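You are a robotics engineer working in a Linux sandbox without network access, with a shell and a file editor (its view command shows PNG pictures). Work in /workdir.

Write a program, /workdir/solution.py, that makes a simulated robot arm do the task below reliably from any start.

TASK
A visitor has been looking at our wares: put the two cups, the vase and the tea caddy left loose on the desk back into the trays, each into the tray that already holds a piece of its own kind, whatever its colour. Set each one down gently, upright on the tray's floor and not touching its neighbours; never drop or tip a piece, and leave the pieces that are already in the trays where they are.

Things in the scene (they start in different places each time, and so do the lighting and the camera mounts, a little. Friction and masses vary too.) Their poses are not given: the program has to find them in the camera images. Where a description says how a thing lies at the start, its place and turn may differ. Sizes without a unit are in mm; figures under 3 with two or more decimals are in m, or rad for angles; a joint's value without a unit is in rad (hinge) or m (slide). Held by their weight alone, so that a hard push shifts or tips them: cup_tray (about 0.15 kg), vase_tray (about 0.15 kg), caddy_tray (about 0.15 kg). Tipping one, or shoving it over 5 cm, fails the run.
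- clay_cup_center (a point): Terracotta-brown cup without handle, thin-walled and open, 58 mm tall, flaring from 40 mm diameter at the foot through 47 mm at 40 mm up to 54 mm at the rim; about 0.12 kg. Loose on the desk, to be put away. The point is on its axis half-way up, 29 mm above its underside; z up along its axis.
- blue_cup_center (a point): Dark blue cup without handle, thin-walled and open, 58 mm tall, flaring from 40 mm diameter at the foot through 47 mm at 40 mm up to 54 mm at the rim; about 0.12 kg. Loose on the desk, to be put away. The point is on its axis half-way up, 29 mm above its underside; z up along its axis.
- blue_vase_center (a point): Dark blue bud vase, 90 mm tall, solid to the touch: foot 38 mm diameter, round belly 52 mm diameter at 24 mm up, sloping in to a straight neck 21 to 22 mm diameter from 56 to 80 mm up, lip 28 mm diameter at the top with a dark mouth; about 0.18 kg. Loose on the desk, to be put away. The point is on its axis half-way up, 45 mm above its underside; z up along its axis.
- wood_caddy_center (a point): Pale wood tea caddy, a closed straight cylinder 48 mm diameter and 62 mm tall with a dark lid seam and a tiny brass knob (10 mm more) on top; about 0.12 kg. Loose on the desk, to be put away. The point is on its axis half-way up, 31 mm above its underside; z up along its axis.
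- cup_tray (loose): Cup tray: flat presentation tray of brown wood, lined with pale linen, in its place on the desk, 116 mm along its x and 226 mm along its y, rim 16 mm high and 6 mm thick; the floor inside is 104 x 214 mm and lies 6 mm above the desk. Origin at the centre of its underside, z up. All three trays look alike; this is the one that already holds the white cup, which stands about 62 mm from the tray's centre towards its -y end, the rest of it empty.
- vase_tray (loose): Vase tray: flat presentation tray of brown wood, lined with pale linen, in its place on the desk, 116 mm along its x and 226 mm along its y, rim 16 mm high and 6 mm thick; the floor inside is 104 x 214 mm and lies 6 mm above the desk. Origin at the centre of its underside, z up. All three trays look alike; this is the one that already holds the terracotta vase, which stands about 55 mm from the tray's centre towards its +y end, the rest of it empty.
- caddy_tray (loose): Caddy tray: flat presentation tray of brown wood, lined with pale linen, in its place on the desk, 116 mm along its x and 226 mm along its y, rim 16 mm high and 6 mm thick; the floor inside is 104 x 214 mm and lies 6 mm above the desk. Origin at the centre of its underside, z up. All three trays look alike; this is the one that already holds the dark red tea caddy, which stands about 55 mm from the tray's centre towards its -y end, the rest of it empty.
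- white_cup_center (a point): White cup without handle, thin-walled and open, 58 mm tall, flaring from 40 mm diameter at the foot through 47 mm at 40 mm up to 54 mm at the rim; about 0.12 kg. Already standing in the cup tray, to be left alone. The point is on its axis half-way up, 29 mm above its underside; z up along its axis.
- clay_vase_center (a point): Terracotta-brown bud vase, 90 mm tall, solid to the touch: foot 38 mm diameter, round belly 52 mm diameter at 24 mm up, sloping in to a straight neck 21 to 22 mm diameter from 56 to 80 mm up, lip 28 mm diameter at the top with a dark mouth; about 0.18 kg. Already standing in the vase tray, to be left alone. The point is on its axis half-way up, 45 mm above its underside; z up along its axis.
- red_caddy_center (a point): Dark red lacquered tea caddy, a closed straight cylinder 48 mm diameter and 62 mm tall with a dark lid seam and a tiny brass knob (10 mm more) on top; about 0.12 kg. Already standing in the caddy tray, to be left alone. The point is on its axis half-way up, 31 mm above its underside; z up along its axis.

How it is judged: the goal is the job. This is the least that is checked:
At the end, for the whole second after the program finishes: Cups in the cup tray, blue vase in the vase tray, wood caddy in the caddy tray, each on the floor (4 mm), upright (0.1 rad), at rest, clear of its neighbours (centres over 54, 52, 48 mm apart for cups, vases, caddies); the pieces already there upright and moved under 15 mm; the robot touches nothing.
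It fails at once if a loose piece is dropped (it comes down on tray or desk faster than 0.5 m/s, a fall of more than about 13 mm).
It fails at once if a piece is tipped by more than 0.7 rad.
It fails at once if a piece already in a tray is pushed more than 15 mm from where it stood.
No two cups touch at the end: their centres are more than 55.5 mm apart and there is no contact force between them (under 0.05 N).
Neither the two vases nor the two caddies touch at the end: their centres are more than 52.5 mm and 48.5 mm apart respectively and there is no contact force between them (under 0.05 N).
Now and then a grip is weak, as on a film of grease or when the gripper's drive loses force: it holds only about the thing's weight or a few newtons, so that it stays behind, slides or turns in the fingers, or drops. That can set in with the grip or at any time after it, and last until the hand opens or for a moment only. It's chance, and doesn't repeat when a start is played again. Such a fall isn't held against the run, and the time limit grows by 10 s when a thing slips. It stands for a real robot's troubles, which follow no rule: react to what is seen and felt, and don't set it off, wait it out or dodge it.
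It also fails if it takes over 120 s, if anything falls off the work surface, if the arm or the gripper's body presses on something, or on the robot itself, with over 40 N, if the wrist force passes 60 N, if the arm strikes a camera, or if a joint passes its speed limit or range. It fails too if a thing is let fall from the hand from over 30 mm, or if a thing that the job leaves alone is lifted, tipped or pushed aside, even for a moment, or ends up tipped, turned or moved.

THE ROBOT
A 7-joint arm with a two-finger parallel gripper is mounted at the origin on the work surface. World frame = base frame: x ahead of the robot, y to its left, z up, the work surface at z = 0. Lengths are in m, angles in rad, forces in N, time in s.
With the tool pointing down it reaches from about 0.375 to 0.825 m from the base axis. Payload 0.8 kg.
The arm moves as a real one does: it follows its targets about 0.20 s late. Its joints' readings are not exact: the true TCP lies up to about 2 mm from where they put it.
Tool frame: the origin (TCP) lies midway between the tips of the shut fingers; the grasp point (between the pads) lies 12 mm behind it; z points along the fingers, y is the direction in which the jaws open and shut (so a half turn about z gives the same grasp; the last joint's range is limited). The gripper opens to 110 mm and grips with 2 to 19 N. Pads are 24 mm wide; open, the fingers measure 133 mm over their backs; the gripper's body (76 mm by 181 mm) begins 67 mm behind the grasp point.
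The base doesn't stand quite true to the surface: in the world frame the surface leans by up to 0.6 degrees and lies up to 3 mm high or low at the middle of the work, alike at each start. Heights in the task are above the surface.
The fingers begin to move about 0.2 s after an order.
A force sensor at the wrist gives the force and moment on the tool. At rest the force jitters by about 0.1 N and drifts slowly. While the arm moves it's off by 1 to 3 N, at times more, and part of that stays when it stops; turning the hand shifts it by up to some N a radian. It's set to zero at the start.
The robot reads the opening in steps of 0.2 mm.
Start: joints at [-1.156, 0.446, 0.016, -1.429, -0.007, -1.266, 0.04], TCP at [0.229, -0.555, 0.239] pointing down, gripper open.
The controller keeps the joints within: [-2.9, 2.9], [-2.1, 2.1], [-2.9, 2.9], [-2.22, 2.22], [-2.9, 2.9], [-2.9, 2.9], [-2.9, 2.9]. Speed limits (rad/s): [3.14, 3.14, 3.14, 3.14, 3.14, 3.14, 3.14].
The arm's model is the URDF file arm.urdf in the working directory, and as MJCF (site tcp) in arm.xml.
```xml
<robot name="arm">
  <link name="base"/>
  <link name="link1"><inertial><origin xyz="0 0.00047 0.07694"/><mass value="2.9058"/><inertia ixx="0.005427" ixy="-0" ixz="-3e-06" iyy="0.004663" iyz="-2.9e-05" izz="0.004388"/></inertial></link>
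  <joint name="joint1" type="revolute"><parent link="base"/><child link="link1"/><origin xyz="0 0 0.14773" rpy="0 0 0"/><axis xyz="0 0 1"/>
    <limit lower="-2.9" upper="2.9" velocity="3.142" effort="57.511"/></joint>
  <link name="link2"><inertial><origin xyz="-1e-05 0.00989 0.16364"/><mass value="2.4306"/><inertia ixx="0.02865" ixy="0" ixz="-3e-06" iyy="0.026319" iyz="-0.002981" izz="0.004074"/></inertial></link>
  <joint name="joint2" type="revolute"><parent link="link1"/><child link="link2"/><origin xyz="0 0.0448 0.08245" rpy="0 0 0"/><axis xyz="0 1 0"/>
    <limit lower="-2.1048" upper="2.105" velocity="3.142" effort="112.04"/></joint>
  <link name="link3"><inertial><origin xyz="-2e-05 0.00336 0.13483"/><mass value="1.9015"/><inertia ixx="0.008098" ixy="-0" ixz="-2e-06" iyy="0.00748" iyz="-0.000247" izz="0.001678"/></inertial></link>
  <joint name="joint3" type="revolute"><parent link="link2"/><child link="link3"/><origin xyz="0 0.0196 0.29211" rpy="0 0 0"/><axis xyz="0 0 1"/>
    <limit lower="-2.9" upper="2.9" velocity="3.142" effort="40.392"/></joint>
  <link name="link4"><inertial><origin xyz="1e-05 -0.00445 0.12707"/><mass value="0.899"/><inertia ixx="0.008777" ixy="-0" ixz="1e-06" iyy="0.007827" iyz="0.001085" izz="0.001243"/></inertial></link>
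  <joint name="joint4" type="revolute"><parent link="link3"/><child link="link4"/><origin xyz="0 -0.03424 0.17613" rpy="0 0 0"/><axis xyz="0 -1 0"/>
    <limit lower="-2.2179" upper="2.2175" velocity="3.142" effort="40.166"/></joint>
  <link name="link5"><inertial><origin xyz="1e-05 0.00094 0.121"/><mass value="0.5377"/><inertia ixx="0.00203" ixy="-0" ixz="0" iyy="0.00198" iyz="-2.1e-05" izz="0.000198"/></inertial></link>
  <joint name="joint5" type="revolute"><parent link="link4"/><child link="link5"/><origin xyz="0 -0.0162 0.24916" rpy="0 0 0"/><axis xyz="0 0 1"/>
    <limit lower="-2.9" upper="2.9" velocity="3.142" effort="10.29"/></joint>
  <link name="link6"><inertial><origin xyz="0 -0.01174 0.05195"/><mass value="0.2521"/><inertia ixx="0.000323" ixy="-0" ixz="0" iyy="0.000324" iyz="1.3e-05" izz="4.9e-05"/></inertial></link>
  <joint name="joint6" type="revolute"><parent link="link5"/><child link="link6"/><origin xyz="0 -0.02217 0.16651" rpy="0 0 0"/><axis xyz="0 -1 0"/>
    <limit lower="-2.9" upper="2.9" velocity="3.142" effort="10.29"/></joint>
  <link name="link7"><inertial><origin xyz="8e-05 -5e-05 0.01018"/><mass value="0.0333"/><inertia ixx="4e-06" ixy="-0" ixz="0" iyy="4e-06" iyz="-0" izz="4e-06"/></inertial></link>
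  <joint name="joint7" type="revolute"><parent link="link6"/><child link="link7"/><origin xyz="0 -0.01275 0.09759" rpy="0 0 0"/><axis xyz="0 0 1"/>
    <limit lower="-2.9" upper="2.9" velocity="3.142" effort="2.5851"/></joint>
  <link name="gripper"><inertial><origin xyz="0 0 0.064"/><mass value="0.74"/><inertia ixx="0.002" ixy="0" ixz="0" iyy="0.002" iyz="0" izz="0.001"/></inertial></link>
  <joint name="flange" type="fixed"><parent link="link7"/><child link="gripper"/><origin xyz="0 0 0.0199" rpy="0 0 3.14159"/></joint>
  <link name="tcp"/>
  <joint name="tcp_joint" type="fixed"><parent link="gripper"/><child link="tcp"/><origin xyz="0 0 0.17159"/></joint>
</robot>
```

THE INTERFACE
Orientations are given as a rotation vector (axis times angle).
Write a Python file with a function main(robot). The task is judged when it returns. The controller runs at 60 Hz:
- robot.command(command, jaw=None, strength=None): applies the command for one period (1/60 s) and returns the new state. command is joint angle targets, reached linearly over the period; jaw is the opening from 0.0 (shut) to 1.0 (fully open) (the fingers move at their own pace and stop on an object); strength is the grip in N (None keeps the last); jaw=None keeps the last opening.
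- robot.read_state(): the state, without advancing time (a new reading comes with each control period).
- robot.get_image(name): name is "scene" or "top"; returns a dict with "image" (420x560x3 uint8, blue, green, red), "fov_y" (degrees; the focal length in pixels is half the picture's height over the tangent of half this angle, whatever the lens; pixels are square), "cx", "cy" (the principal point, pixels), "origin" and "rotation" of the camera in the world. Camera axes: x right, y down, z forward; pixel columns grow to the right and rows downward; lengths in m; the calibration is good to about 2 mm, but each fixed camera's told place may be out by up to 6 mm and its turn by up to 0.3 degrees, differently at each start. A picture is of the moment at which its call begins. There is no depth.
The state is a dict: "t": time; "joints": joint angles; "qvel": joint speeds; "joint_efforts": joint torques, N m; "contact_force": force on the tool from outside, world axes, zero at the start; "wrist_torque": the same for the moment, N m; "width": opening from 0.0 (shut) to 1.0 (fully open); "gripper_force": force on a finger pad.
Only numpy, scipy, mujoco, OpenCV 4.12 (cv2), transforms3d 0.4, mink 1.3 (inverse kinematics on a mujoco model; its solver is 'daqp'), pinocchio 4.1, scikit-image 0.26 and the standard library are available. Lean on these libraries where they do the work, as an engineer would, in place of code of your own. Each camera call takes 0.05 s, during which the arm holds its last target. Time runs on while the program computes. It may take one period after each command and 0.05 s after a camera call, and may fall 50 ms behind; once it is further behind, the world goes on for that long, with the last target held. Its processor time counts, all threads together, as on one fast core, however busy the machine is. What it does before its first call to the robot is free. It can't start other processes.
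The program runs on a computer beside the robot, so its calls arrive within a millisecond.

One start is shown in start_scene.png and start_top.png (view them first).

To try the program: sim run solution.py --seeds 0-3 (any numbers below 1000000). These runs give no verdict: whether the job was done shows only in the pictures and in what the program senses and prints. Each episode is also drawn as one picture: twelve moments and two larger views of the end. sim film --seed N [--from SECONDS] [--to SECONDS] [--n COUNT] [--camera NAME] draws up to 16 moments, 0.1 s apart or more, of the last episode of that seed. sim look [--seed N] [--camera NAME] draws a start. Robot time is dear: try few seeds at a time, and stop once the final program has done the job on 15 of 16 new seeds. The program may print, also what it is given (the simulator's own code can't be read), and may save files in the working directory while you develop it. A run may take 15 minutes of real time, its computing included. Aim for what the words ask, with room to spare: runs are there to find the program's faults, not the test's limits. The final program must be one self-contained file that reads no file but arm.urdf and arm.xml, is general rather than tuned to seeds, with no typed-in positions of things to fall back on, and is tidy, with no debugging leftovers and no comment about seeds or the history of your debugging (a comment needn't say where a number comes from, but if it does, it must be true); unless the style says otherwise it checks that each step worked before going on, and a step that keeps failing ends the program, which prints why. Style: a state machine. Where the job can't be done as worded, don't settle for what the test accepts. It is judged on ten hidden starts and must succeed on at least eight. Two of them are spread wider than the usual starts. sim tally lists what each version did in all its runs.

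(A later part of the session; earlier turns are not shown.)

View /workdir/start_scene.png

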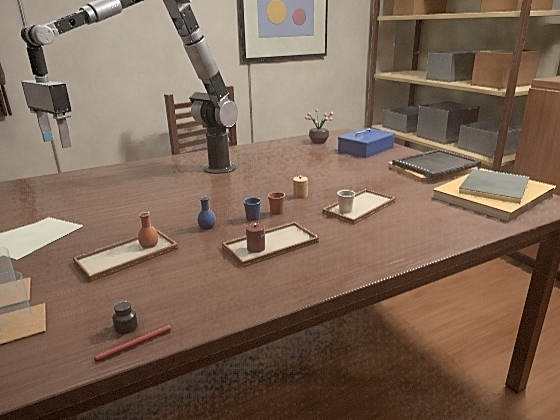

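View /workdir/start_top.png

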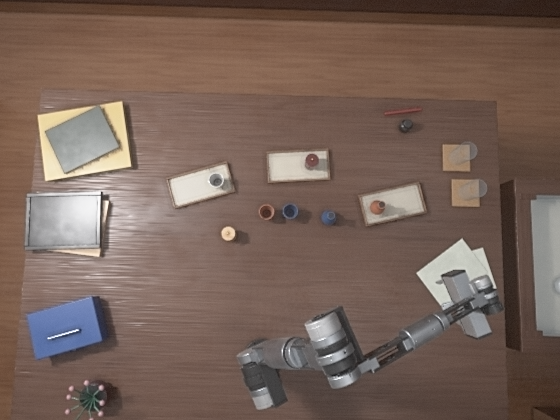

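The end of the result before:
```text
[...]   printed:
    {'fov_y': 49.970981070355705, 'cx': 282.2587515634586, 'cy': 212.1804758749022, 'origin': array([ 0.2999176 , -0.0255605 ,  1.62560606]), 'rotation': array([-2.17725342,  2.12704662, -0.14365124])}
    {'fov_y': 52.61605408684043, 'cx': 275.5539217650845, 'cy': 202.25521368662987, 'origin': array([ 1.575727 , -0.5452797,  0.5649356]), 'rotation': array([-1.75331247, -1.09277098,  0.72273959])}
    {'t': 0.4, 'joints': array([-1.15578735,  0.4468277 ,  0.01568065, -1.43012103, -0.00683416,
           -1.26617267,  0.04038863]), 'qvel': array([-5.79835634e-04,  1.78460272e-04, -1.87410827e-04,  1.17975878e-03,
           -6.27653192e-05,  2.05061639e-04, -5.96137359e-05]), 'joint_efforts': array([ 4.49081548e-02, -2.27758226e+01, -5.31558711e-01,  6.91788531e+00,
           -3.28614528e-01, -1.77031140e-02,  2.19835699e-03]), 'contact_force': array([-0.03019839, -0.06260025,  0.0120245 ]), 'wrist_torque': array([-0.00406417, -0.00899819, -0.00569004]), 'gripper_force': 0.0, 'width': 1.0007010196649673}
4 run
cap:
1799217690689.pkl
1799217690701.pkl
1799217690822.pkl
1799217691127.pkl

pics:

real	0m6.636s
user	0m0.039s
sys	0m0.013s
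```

```bash
cd /workdir; sim look --seed 4; sim look --seed 5 --camera top; ls pics; cat > v.py <<'E'
import pickle,glob,cv2,numpy as np
fs=sorted(glob.glob('cap/*.pkl'))
rows=[]
for f in fs:
    d=pickle.load(open(f,'rb'))
    rows.append(np.hstack([d['top'][0]['image'],d['scene'][0]['image']]))
    print(np.std(np.array([x['image'] for x in d['top']],float),0).mean())
cv2.imwrite('all.png',np.vstack(rows))
d=pickle.load(open(fs[0],'rb'))
a=cv2.resize(d['top'][0]['image'][120:270,140:450],None,fx=5,fy=5,interpolation=cv2.INTER_CUBIC)
b=cv2.resize(d['scene'][0]['image'][150:300,80:390],None,fx=5,fy=5,interpolation=cv2.INTER_CUBIC)
cv2.imwrite('z.png',np.vstack([a,b]))
E
python v.py
```

View /workdir/all.png

View /workdir/z.png

```text
picture: /workdir/pics/look_1.png
picture: /workdir/pics/look_2.png
look_1.png
look_2.png
1.2328506647309838
1.2247743316895654
1.1790035072526646
1.1874252043827183
```

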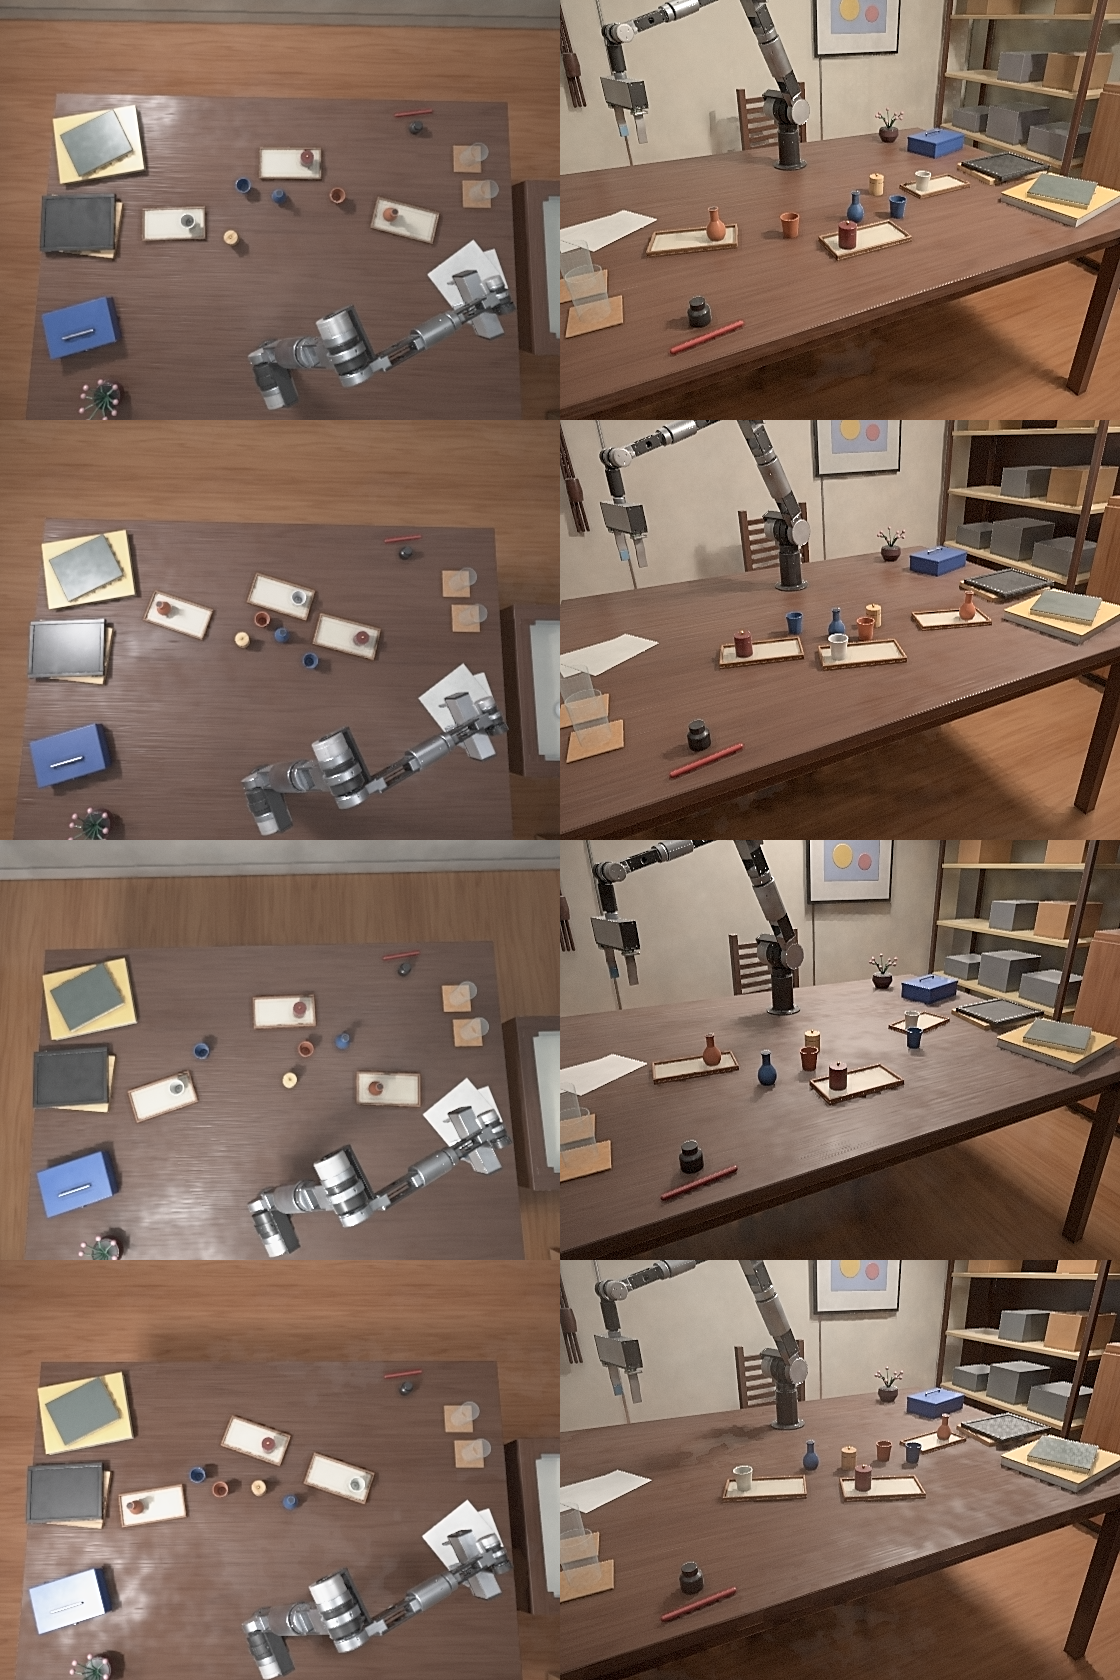

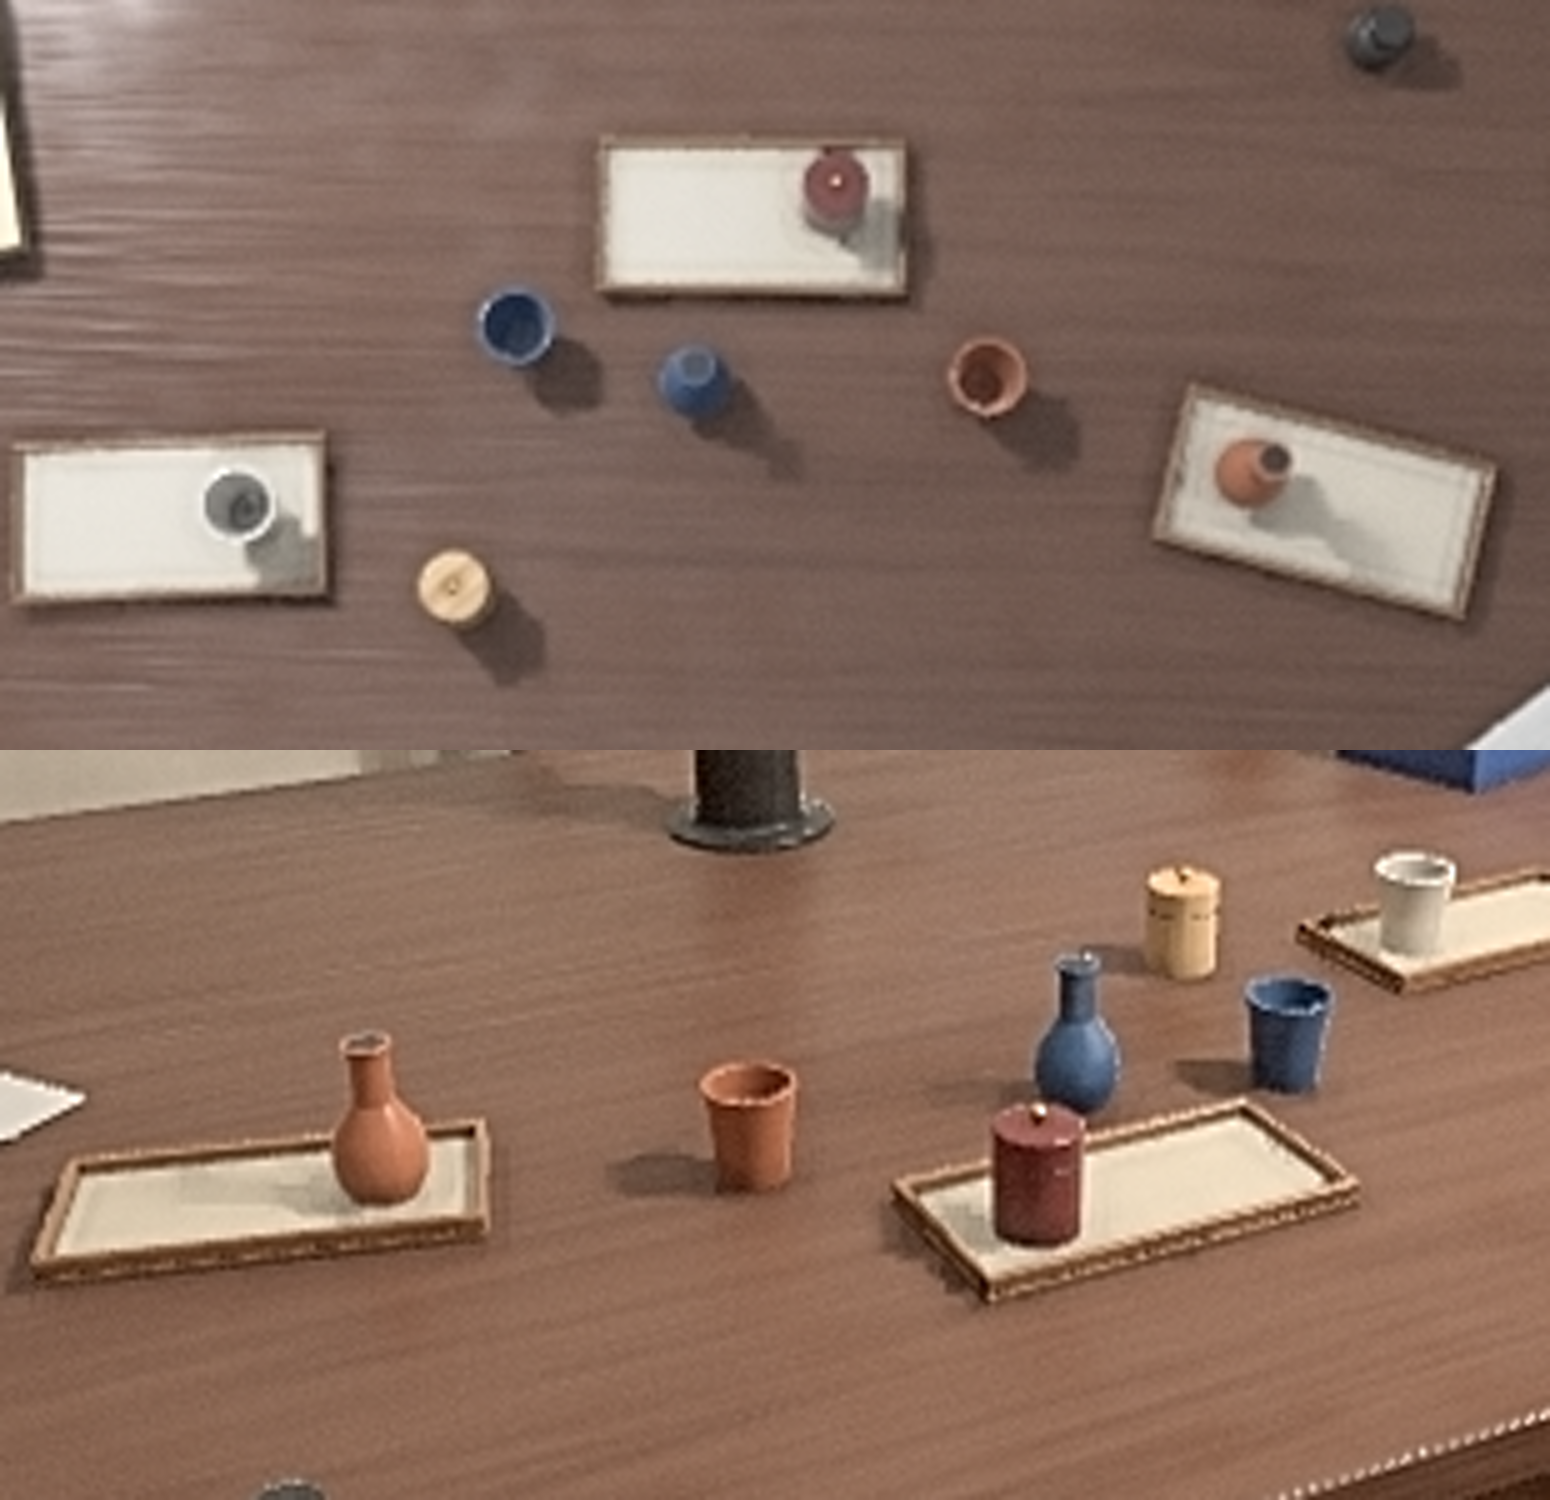

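```bash
cd /workdir; cat > armlib.py <<'E'
import numpy as np, mujoco, mink
from scipy.spatial.transform import Rotation as Rot
class A:
    def __init__(s,robot):
        s.r=robot; s.m=mujoco.MjModel.from_xml_path('arm.xml'); s.d=mujoco.MjData(s.m)
        s.c=mink.Configuration(s.m); s.t=mink.FrameTask('tcp','site',1,0.5,lm_damping=1e-4); s.p=mink.PostureTask(s.m,[1e-3,1e-3,2e-2,1e-3,1e-3,1e-3,1e-3])
        s.s=robot.read_state(); s.q=s.s['joints'].copy(); s.c.update(s.q); s.p.set_target(s.q); s.log=[]
        s.pos,s.R=s.fk(s.q)
    def fk(s,q):
        s.d.qpos[:]=q; mujoco.mj_kinematics(s.m,s.d); return s.d.site_xpos[0].copy(), s.d.site_xmat[0].reshape(3,3).copy()
    def step(s,**k):
        s.s=s.r.command(s.q,**k); s.log.append(dict(s.s,cmd=s.pos.copy(),tcp=s.fk(s.s['joints'])[0],q=s.q.copy()))
    def wait(s,T,**k):
        for i in range(int(T*60)): s.step(**k)
    def move(s,p,R,T,**k):
        p0,R0=s.pos,s.R; rv=Rot.from_matrix(R@R0.T).as_rotvec(); n=int(T*60)
        for i in range(1,n+1):
            u=i/n; u=u**3*(10-15*u+6*u*u)
            s.pos=p0+(np.array(p)-p0)*u; s.R=Rot.from_rotvec(rv*u).as_matrix()@R0
            s.t.set_target(mink.SE3.from_rotation_and_translation(mink.SO3.from_matrix(s.R),s.pos))
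            for _ in range(2): s.c.integrate_inplace(mink.solve_ik(s.c,[s.t,s.p],1/60,'daqp',1e-6),1/60)
            s.q=s.c.q.copy(); s.step(**k)
def down(yaw,tilt=0):
    return Rot.from_euler('z',yaw).as_matrix()@Rot.from_euler('y',np.pi-tilt).as_matrix()
E
cat armlib.py > e1.py; cat >> e1.py <<'E'
import pickle
def main(robot):
    a=A(robot); print(a.pos,a.R); out=[]
    def snap():
        out.append(dict(top=robot.get_image('top'),scene=robot.get_image('scene'),s=a.s,fk=a.fk(a.s['joints'])))
        print(np.round(a.s['joints'],2),np.round((a.fk(a.s['joints'])[0]-a.pos)*1000,2),a.s['contact_force'].round(2),a.s['width'])
    snap()
    for p,y,t in [((.6,-.3,.17),-.35,0),((.78,-.3,.17),-.35,0),((.62,-.3,.17),-.35,.9),((.6,0,.17),0,.9),((.55,.3,.17),.5,.9),((.55,.3,.17),-.5,0)]:
        a.move(p,down(y,t),2.2); a.wait(.6); snap()
        a.wait(1.3,jaw=0); snap(); a.wait(1.0,jaw=.6); snap(); a.step(jaw=1)
    pickle.dump((out,a.log),open('e1.pkl','wb'))
E
sim run e1.py --seeds 0
```

```text
seed 0: stopped at 12.69 s: joint 7 passed its speed limit (12.69 s)
  peaks (forces smoothed over 0.04 s; joint_speed as a share of its limit): {'wrist_N': 0.71, 'joint_speed': 1.13}
  printed:
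    [ 0.22849294 -0.55440624  0.23776808] [[ 3.80889360e-01 -9.24620542e-01 -3.85017553e-04]
     [-9.24619370e-01 -3.80889496e-01  1.48735357e-03]
     [-1.52188680e-03 -2.10522460e-04 -9.99998820e-01]]
    [-1.16  0.45  0.02 -1.43 -0.01 -1.27  0.04] [0. 0. 0.] [0. 0. 0.] 1.0007010196649673
    [-0.24  0.72 -0.36 -1.22  0.25 -1.24  2.9 ] [-0.54 -0.63 -0.  ] [ 0.43 -1.91 -0.17] 1.0007010196649673
    [-0.24  0.72 -0.36 -1.22  0.25 -1.24  2.9 ] [-0.25 -0.42 -0.09] [ 0.44 -1.78 -0.13] 0.0037691187181354696
    [-0.24  0.72 -0.36 -1.22  0.25 -1.24  2.9 ] [-0.25 -0.45 -0.1 ] [ 0.37 -1.74 -0.23] 0.5992898761835397
    [-0.2   1.28 -1.17 -0.4   1.1  -1.67  2.9 ] [-13.2    0.34  -3.33] [ 0.34 -1.59  0.1 ] 1.0007010196649673
    [-0.2   1.28 -1.17 -0.4   1.1  -1.67  2.9 ] [-13.22   0.28  -3.44] [ 0.27 -1.73  0.1 ] 0.0037691187181354696
    [-0.2   1.28 -1.17 -0.4   1.1  -1.67  2.9 ] [-13.22   0.31  -3.42] [ 0.29 -1.69  0.11] 0.5992898761835397
seed 0 drawn, picture: /workdir/pics/film_5_0.png
1 run
```

```bash
cd /workdir; sed -i "s/Rot.from_euler('y',np.pi-tilt).as_matrix()/Rot.from_euler('y',-tilt).as_matrix()@np.diag([1.,-1,-1])/" armlib.py e1.py; sed -i 's/(.78,-.3,.17)/(.72,-.3,.17)/' e1.py
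cat > fake.py <<'E'
import numpy as np,sys,importlib
class F:
    q=np.array([-1.156, 0.446, 0.016, -1.429, -0.007, -1.266, 0.04]); mx=0
    def read_state(s): return dict(joints=s.q.copy(),contact_force=np.zeros(3),width=1)
    def command(s,q,**k): s.mx=max(s.mx,abs(q-s.q).max()*60); s.q=q.copy(); return s.read_state()
    def get_image(s,n): return None
f=F(); importlib.import_module(sys.argv[1]).main(f); print(f.mx)
E
python fake.py e1 | awk 'NR%3==0'; python fake.py e1 | tail -1
```

```text
 [ 6.40505192e-04 -2.48620063e-04 -9.99999764e-01]]
[-0.44  0.64  0.02 -1.29 -0.01 -1.21 -0.07] [-0. -0.  0.] [0. 0. 0.] 1
[-0.37  0.9   0.02 -0.81 -0.01 -1.42 -0.01] [-0.01  0.   -0.  ] [0. 0. 0.] 1
[-0.57  0.41  0.01 -1.93  2.03 -0.18 -2.18] [ 0.01 -0.03  0.05] [0. 0. 0.] 1
[-0.13  0.26  0.   -2.2   2.72 -0.24 -2.81] [ 0.   -0.05  0.03] [0. 0. 0.] 1
[ 0.38  0.3   0.   -2.14  2.71 -0.21 -2.79] [ 0.03 -0.04  0.03] [0. 0. 0.] 1
[ 0.13  0.54  0.44 -1.48  2.9   1.17 -2.03] [ 0.18  0.1  -0.19] [0. 0. 0.] 1
33.01158591346138
```

```bash
cd /workdir; python - <<'E'
s=open('e1.py').read()
i=s.index('    for p,y,t in'); j=s.index('\n',i)
s=s[:i]+"    for p,y,t in [((.55,-.3,.17),-.35,0),((.72,-.3,.17),1.,0),((.55,-.1,.17),1.3,.9),((.52,.3,.17),1.8,.9),((.55,.3,.17),.5,0)]:"+s[j:]
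open('e1.py','w').write(s)
E
python fake.py e1 | awk 'NR%3==0'; python fake.py e1 | tail -1
```

```text
 [ 6.40505192e-04 -2.48620063e-04 -9.99999764e-01]]
[-0.48  0.55  0.02 -1.44 -0.01 -1.15 -0.11] [-0. -0.  0.] [0. 0. 0.] 1
[-0.38  0.9   0.02 -0.81 -0.01 -1.42 -1.36] [-0.  0. -0.] [0. 0. 0.] 1
[-0.58  0.6   0.02 -1.61  0.86 -1.38 -2.23] [ 0. -0.  0.] [0. 0. 0.] 1
[ 0.13  0.59  0.02 -1.62  0.96 -1.24 -2.13] [ 0. -0.  0.] [0. 0. 0.] 1
[ 0.52  0.55  0.02 -1.44 -0.01 -1.15  0.04] [ 0. -0.  0.] [0. 0. 0.] 1
2.2014994091483464
```

```bash
cd /workdir; sim run e1.py --seeds 0; cat > v1.py <<'E'
import pickle,cv2,numpy as np
from scipy.spatial.transform import Rotation as Rot
out,log=pickle.load(open('e1.pkl','rb'))
def proj(c,p):
    q=(p-c['origin'])@Rot.from_rotvec(c['rotation']).as_matrix(); f=210/np.tan(np.radians(c['fov_y'])/2)
    return np.array([c['cx'],c['cy']])+f*q[:2]/q[2]
rows=[]
for k in range(5):
  row=[]
  for cam,h in(('scene',40),('top',32)):
    for o in out[1+3*k:3+3*k]:
        u=proj(o[cam],o['fk'][0]); c=np.round(u).astype(int)-[0,15*(cam=='scene')]
        im=cv2.getRectSubPix(o[cam]['image'],(2*h+1,2*h+1),tuple(map(float,c))); s=400/(2*h+1)
        im=cv2.resize(im,(400,400),interpolation=cv2.INTER_CUBIC)
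        cv2.circle(im,tuple(((u-c+h+.5)*s).astype(int)),3,(0,255,0),-1); row.append(im)
  rows.append(np.hstack(row))
cv2.imwrite('z.png',np.vstack(rows))
E
python v1.py
```

View /workdir/z.png

```text
seed 0: ran (28.48 s)
  peaks (forces smoothed over 0.04 s; joint_speed as a share of its limit): {'wrist_N': 0.4, 'joint_speed': 0.67}
  printed:
    [ 0.22849294 -0.55440624  0.23776808] [[ 3.80889360e-01 -9.24620542e-01 -3.85017553e-04]
     [-9.24619370e-01 -3.80889496e-01  1.48735357e-03]
     [-1.52188680e-03 -2.10522460e-04 -9.99998820e-01]]
    [-1.16  0.45  0.02 -1.43 -0.01 -1.27  0.04] [0. 0. 0.] [0. 0. 0.] 1.0007010196649673
    [-0.48  0.55  0.02 -1.44 -0.01 -1.15 -0.11] [-0.14 -0.18  0.02] [-0.79 -0.31 -0.15] 1.0007010196649673
    [-0.48  0.55  0.02 -1.44 -0.01 -1.15 -0.11] [-0.02 -0.03  0.02] [-0.85 -0.16 -0.11] 0.0037691187181354696
    [-0.48  0.55  0.02 -1.44 -0.01 -1.15 -0.11] [-0.02 -0.06  0.01] [-0.93 -0.12 -0.23] 0.5992898761835397
    [-0.38  0.9   0.02 -0.81 -0.01 -1.42 -1.36] [-0.01  0.04  0.07] [-1.24 -1.25  0.03] 1.0007010196649673
    [-0.37  0.9   0.02 -0.81 -0.01 -1.42 -1.36] [ 0.03  0.06 -0.02] [-1.33 -1.42  0.04] 0.0037691187181354696
    [-0.37  0.9   0.02 -0.81 -0.01 -1.42 -1.36] [0.03 0.09 0.  ] [-1.31 -1.37  0.06] 0.5992898761835397
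    [-0.58  0.6   0.02 -1.61  0.86 -1.38 -2.23] [ 0.07 -0.06  0.03] [-1.07 -1.32 -0.67] 1.0007010196649673
    [-0.58  0.6   0.02 -1.61  0.86 -1.38 -2.23] [0.01 0.   0.01] [-1.13 -1.27 -0.69] 0.0037691187181354696
    [-0.58  0.6   0.02 -1.61  0.86 -1.38 -2.23] [-0.   -0.02 -0.01] [-1.15 -1.25 -0.74] 0.5992898761835397
    [ 0.13  0.59  0.02 -1.62  0.96 -1.24 -2.13] [-0.06  0.07  0.04] [-0.52 -1.75 -0.82] 1.0007010196649673
    [ 0.13  0.59  0.02 -1.62  0.96 -1.24 -2.13] [-0.11  0.25  0.04] [-0.67 -1.61 -0.88] 0.0037691187181354696
    [ 0.13  0.59  0.02 -1.62  0.96 -1.24 -2.13] [-0.12  0.27  0.06] [-0.58 -1.45 -0.82] 0.5992898761835397
    [ 0.52  0.55  0.02 -1.44 -0.01 -1.15  0.04] [-0.03 -0.03  0.01] [-1.3  -0.87  0.08] 1.0007010196649673
    [ 0.52  0.55  0.02 -1.44 -0.01 -1.15  0.04] [-0.01  0.02 -0.01] [-1.5  -0.88  0.18] 0.0037691187181354696
    [ 0.52  0.55  0.02 -1.44 -0.01 -1.15  0.04] [ 0.01 -0.01  0.  ] [-1.43 -0.96  0.02] 0.5992898761835397
seed 0 drawn, picture: /workdir/pics/film_6_0.png
1 run
```

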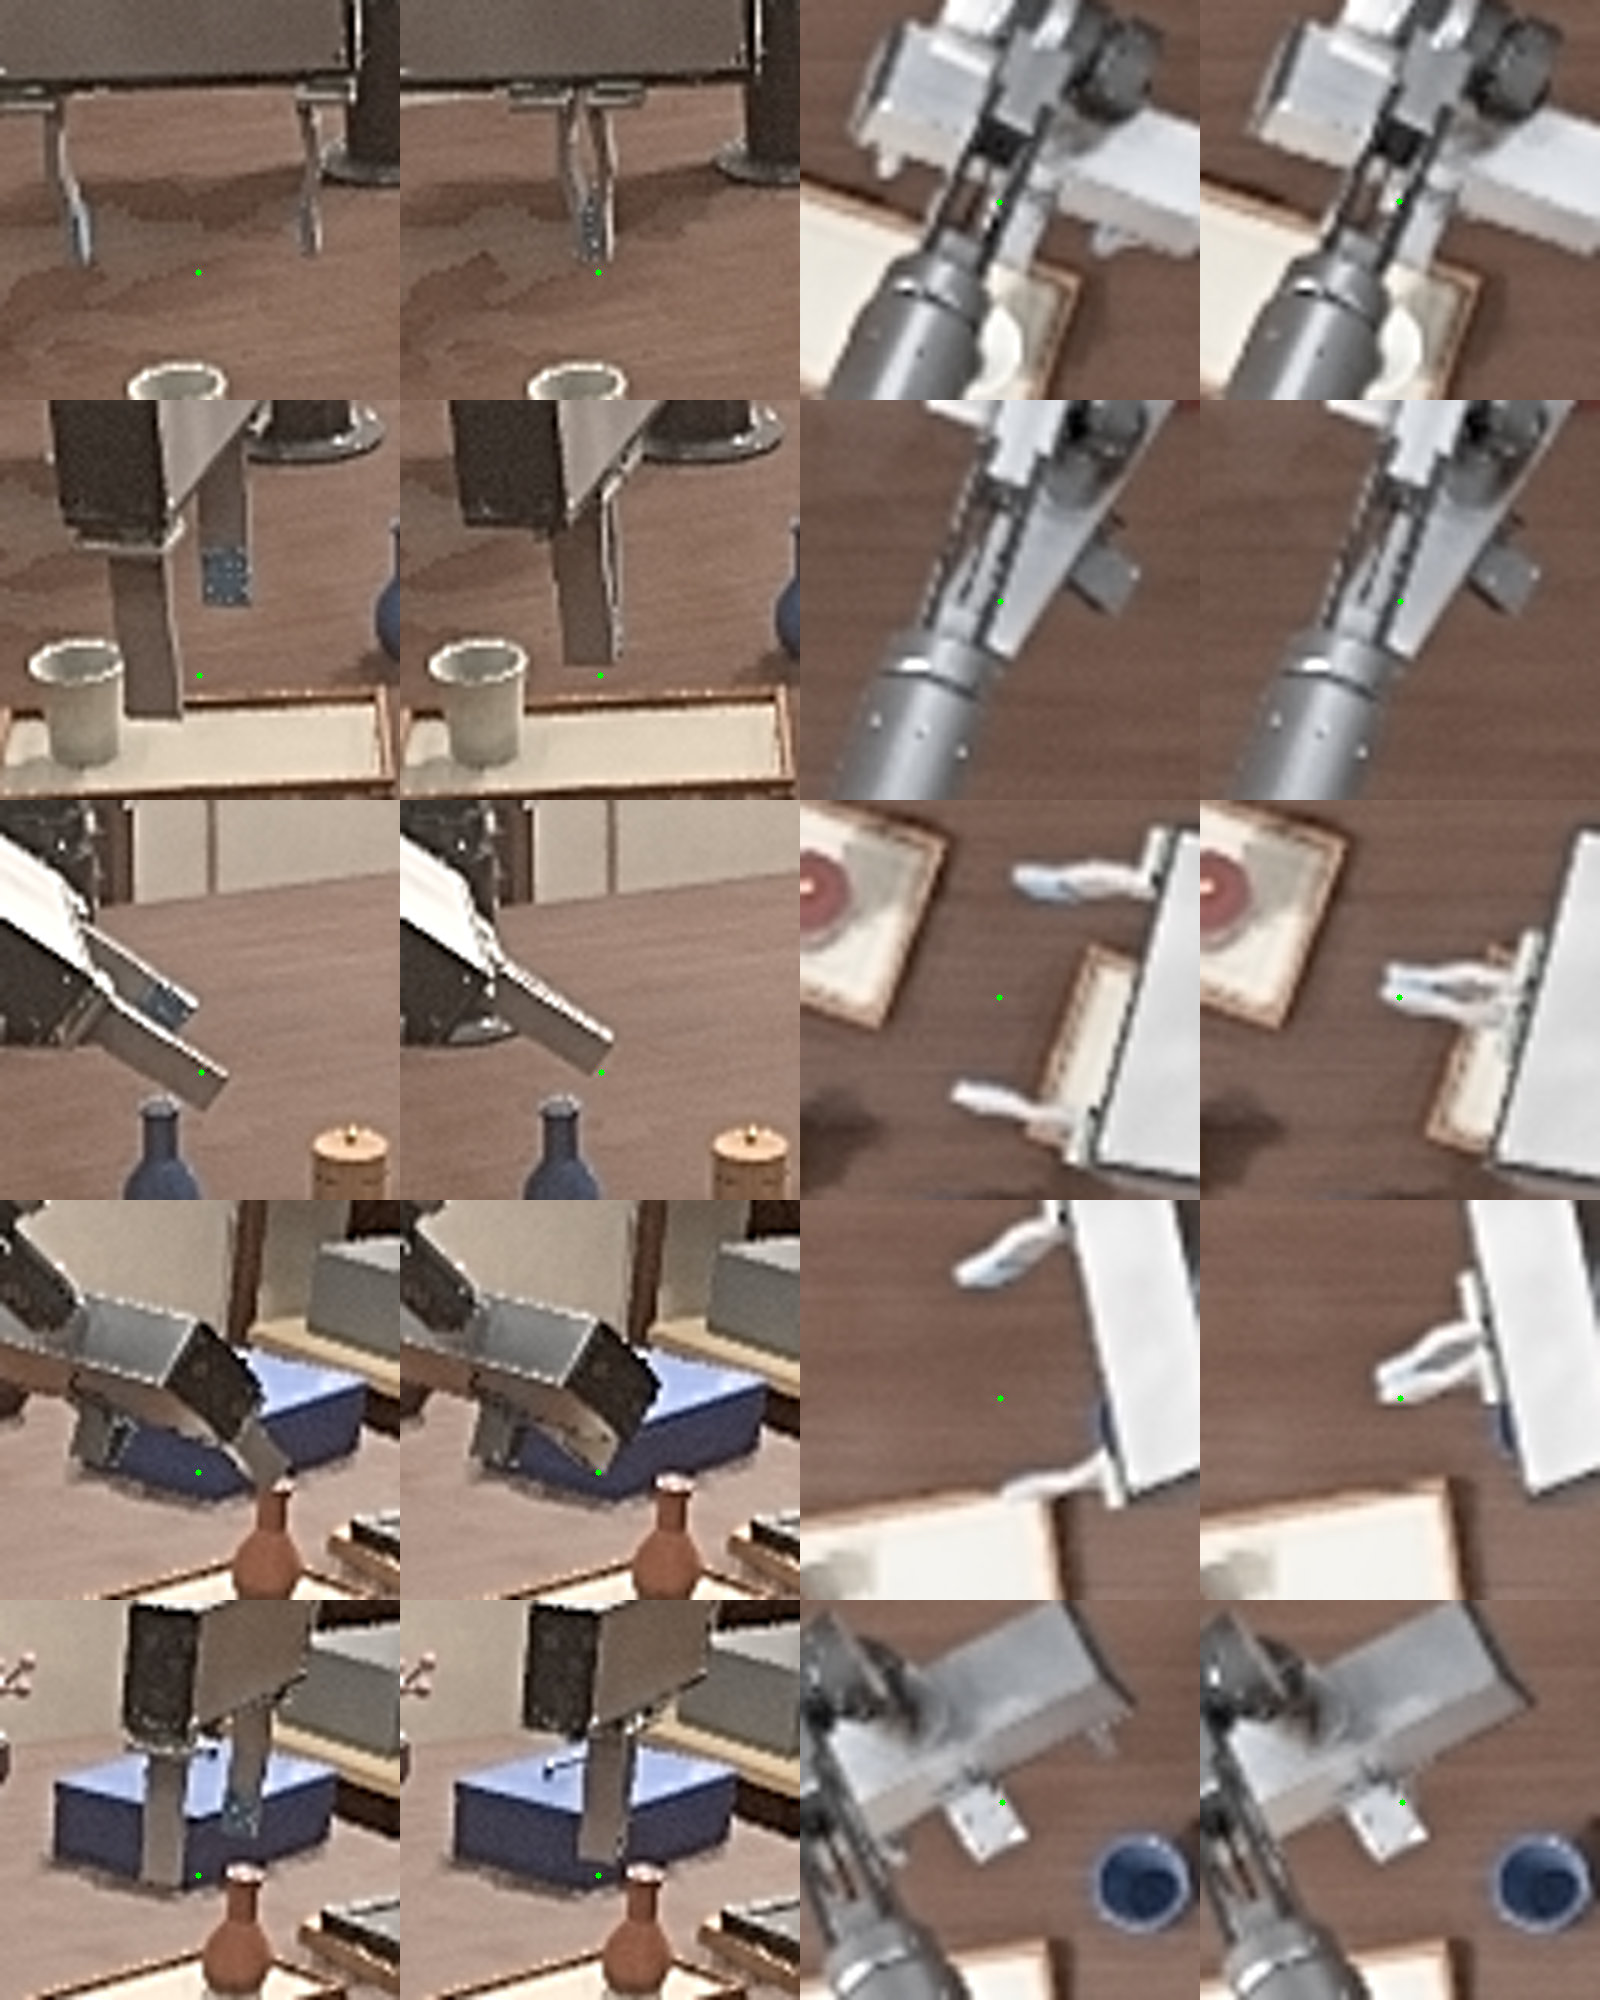

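```bash
cd /workdir; python -c "import matplotlib; print('mpl')"; sim film --seed 0 --camera x; cat > l.py <<'E'
import pickle,numpy as np
out,log=pickle.load(open('e1.pkl','rb'))
np.set_printoptions(suppress=True,linewidth=200,precision=2)
for l in log[:330:5]: print('%.2f'%l['t'],l['cmd']*1000,l['tcp']*1000,l['contact_force'],'%.1f'%(l['width']*110),round(l['gripper_force'],1))
E
python l.py
```

View /workdir/pics/film_6_0.png

```text
0.12 [ 228.49 -554.41  237.77] [ 228.49 -554.42  237.78] [ 0.08  0.   -0.01] 110.1 0.0
0.20 [ 228.77 -554.18  237.71] [ 228.49 -554.39  237.75] [-0.12 -0.03 -0.13] 110.1 0.0
0.28 [ 230.13 -553.11  237.42] [ 228.48 -554.44  237.78] [ 0.03 -0.12  0.05] 110.1 0.0
0.37 [ 233.23 -550.66  236.77] [ 228.5  -554.41  237.76] [-0.21 -0.15 -0.05] 110.1 0.0
0.45 [ 238.55 -546.45  235.65] [ 229.8  -554.2   238.07] [-0.2  -0.37  0.23] 110.1 0.0
0.53 [ 246.37 -540.26  234.  ] [ 232.9  -552.08  237.75] [-0.47  0.12 -0.56] 110.1 0.0
0.62 [ 256.85 -531.97  231.79] [ 238.01 -547.7   236.38] [-0.82 -0.09 -0.22] 110.1 0.0
0.70 [ 269.94 -521.61  229.03] [ 245.56 -541.5   234.54] [-1.03 -0.28 -0.03] 110.1 0.0
0.78 [ 285.53 -509.28  225.75] [ 255.63 -533.46  232.32] [-1.3  -0.    0.19] 110.1 0.0
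0.87 [ 303.35 -495.17  221.99] [ 268.27 -523.5   229.62] [-0.82 -0.57 -0.41] 110.1 0.0
0.95 [ 323.07 -479.57  217.83] [ 283.25 -511.83  226.54] [-1.   -0.76 -0.5 ] 110.1 0.0
1.03 [ 344.27 -462.79  213.36] [ 300.36 -498.47  223.03] [-0.48  0.38  0.63] 110.1 0.0
1.12 [ 366.5  -445.2   208.68] [ 319.36 -483.57  219.06] [-1.17  0.36 -0.02] 110.1 0.0
1.20 [ 389.25 -427.2   203.88] [ 339.87 -467.41  214.95] [ 0.16  0.61 -0.54] 110.1 0.0
1.28 [ 411.99 -409.2   199.09] [ 361.49 -450.37  211.96] [-1.56  0.13  0.12] 110.1 0.0
1.37 [ 434.22 -391.62  194.4 ] [ 383.87 -432.89  208.86] [-0.74  1.44 -0.62] 110.1 0.0
1.45 [ 455.43 -374.83  189.93] [ 406.12 -414.95  204.27] [-0.64 -0.99 -0.08] 110.1 0.0
1.53 [ 475.15 -359.23  185.78] [ 426.59 -396.17  198.02] [-1.23  0.51 -0.37] 110.1 0.0
1.62 [ 492.97 -345.13  182.02] [ 446.15 -378.16  191.93] [-0.91  0.76  0.32] 110.1 0.0
1.70 [ 508.55 -332.8   178.74] [ 465.69 -362.28  187.54] [-0.7   0.1  -0.18] 110.1 0.0
1.78 [ 521.65 -322.43  175.98] [ 483.7  -347.93  183.8 ] [-1.8   0.54 -0.26] 110.1 0.0
1.87 [ 532.12 -314.15  173.77] [ 499.64 -335.13  180.41] [-0.32  0.1  -0.23] 110.1 0.0
1.95 [ 539.95 -307.95  172.12] [ 513.19 -324.3   177.52] [ 0.22  0.24 -0.56] 110.1 0.0
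2.03 [ 545.26 -303.75  171.  ] [ 524.87 -315.97  175.22] [-0.16  0.43 -0.02] 110.1 0.0
2.12 [ 548.36 -301.29  170.34] [ 534.43 -310.08  173.44] [-1.05 -0.08  0.25] 110.1 0.0
2.20 [ 549.72 -300.22  170.06] [ 540.98 -305.87  171.98] [-1.32  0.04 -0.08] 110.1 0.0
2.28 [ 550. -300.  170.] [ 545.14 -303.2   170.99] [-0.68  0.47 -0.  ] 110.1 0.0
2.37 [ 550. -300.  170.] [ 547.39 -301.83  170.46] [-1.07 -0.17 -0.57] 110.1 0.0
2.45 [ 550. -300.  170.] [ 548.44 -301.31  170.27] [-1.04  0.08 -0.22] 110.1 0.0
2.53 [ 550. -300.  170.] [ 549.1  -300.83  170.17] [-1.33 -0.25 -0.04] 110.1 0.0
2.62 [ 550. -300.  170.] [ 549.46 -300.57  170.13] [-0.81 -0.16 -0.2 ] 110.1 0.0
2.70 [ 550. -300.  170.] [ 549.66 -300.41  170.11] [-0.85 -0.1  -0.27] 110.1 0.0
2.78 [ 550. -300.  170.] [ 549.75 -300.29  170.06] [-0.74 -0.19 -0.42] 110.1 0.0
2.87 [ 550. -300.  170.] [ 549.83 -300.22  170.04] [-1.02 -0.31 -0.11] 110.1 0.0
3.05 [ 550. -300.  170.] [ 549.94 -300.07  170.02] [-0.74 -0.21 -0.19] 110.1 0.0
3.13 [ 550. -300.  170.] [ 549.99 -300.02  170.01] [-0.81 -0.15 -0.32] 110.1 0.0
3.22 [ 550. -300.  170.] [ 549.99 -300.    170.  ] [-0.69 -0.24 -0.14] 109.5 0.0
3.30 [ 550. -300.  170.] [ 550. -300.  170.] [-0.73 -0.2  -0.22] 101.2 0.0
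3.38 [ 550. -300.  170.] [ 550.   -300.02  170.01] [-0.78 -0.26 -0.25] 90.0 0.0
3.47 [ 550. -300.  170.] [ 549.98 -300.04  170.  ] [-0.91 -0.15 -0.24] 78.2 0.0
3.55 [ 550. -300.  170.] [ 549.97 -300.03  170.  ] [-0.8  -0.23 -0.11] 66.3 0.0
3.63 [ 550. -300.  170.] [ 549.98 -300.05  169.99] [-0.93 -0.2  -0.27] 54.5 0.0
3.72 [ 550. -300.  170.] [ 549.99 -300.03  169.99] [-0.88 -0.1  -0.23] 42.7 0.0
3.80 [ 550. -300.  170.] [ 549.99 -300.05  170.02] [-0.85 -0.19 -0.22] 30.9 0.0
3.88 [ 550. -300.  170.] [ 549.98 -300.03  170.01] [-0.85 -0.25 -0.17] 19.1 0.0
3.97 [ 550. -300.  170.] [ 549.98 -300.03  169.99] [-0.86 -0.21 -0.22] 7.3 0.0
4.05 [ 550. -300.  170.] [ 549.99 -300.04  170.01] [-0.87 -0.22 -0.25] 1.2 0.0
4.13 [ 550. -300.  170.] [ 550.   -300.05  170.02] [-0.8  -0.3  -0.04] 0.4 0.0
4.22 [ 550. -300.  170.] [ 549.99 -300.03  170.  ] [-0.74 -0.13 -0.06] 0.4 0.0
4.30 [ 550. -300.  170.] [ 549.98 -300.03  170.02] [-0.85 -0.16 -0.11] 0.4 0.0
4.48 [ 550. -300.  170.] [ 549.99 -300.04  170.01] [-0.88 -0.14 -0.18] 0.4 0.0
4.57 [ 550. -300.  170.] [ 549.99 -300.05  170.  ] [-0.82 -0.21 -0.17] 0.4 0.0
4.65 [ 550. -300.  170.] [ 550.   -300.01  170.  ] [-0.81 -0.09 -0.18] 3.5 0.0
4.73 [ 550. -300.  170.] [ 549.98 -300.04  170.  ] [-0.84 -0.24 -0.2 ] 13.7 0.0
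4.82 [ 550. -300.  170.] [ 550.   -300.01  169.99] [-0.86 -0.14 -0.21] 25.1 0.0
4.90 [ 550. -300.  170.] [ 549.99 -300.02  170.01] [-0.84 -0.12 -0.22] 36.9 0.0
4.98 [ 550. -300.  170.] [ 549.99 -300.04  170.02] [-0.86 -0.11 -0.26] 48.7 0.0
5.07 [ 550. -300.  170.] [ 549.97 -300.07  170.01] [-0.92 -0.22 -0.19] 60.5 0.0
5.15 [ 550. -300.  170.] [ 549.99 -300.02  170.  ] [-0.94 -0.16 -0.2 ] 65.1 0.0
5.23 [ 550. -300.  170.] [ 549.98 -300.04  169.99] [-0.88 -0.22 -0.08] 65.9 0.0
5.32 [ 550. -300.  170.] [ 549.97 -300.04  170.01] [-0.96 -0.23 -0.14] 65.9 0.0
5.40 [ 550. -300.  170.] [ 549.98 -300.06  170.01] [-0.93 -0.12 -0.23] 65.9 0.0
5.58 [ 550.05 -300.    170.  ] [ 549.99 -300.02  169.99] [-0.87 -0.21 -0.17] 65.9 0.0
5.67 [ 550.49 -300.    170.  ] [ 550.   -300.03  170.01] [-0.89 -0.2  -0.06] 65.9 0.0
5.75 [ 551.72 -300.    170.  ] [ 550.   -300.01  170.02] [-0.89 -0.25 -0.07] 69.0 0.0
5.83 [ 554.04 -300.    170.  ] [ 550.62 -300.09  170.07] [-0.98 -0.13 -0.29] 79.2 0.0
Traceback (most recent call last):
  File "<string>", line 1, in <module>
    import matplotlib; print('mpl')
    ^^^^^^^^^^^^^^^^^
ModuleNotFoundError: No module named 'matplotlib'
refused: cameras: scene, top
```

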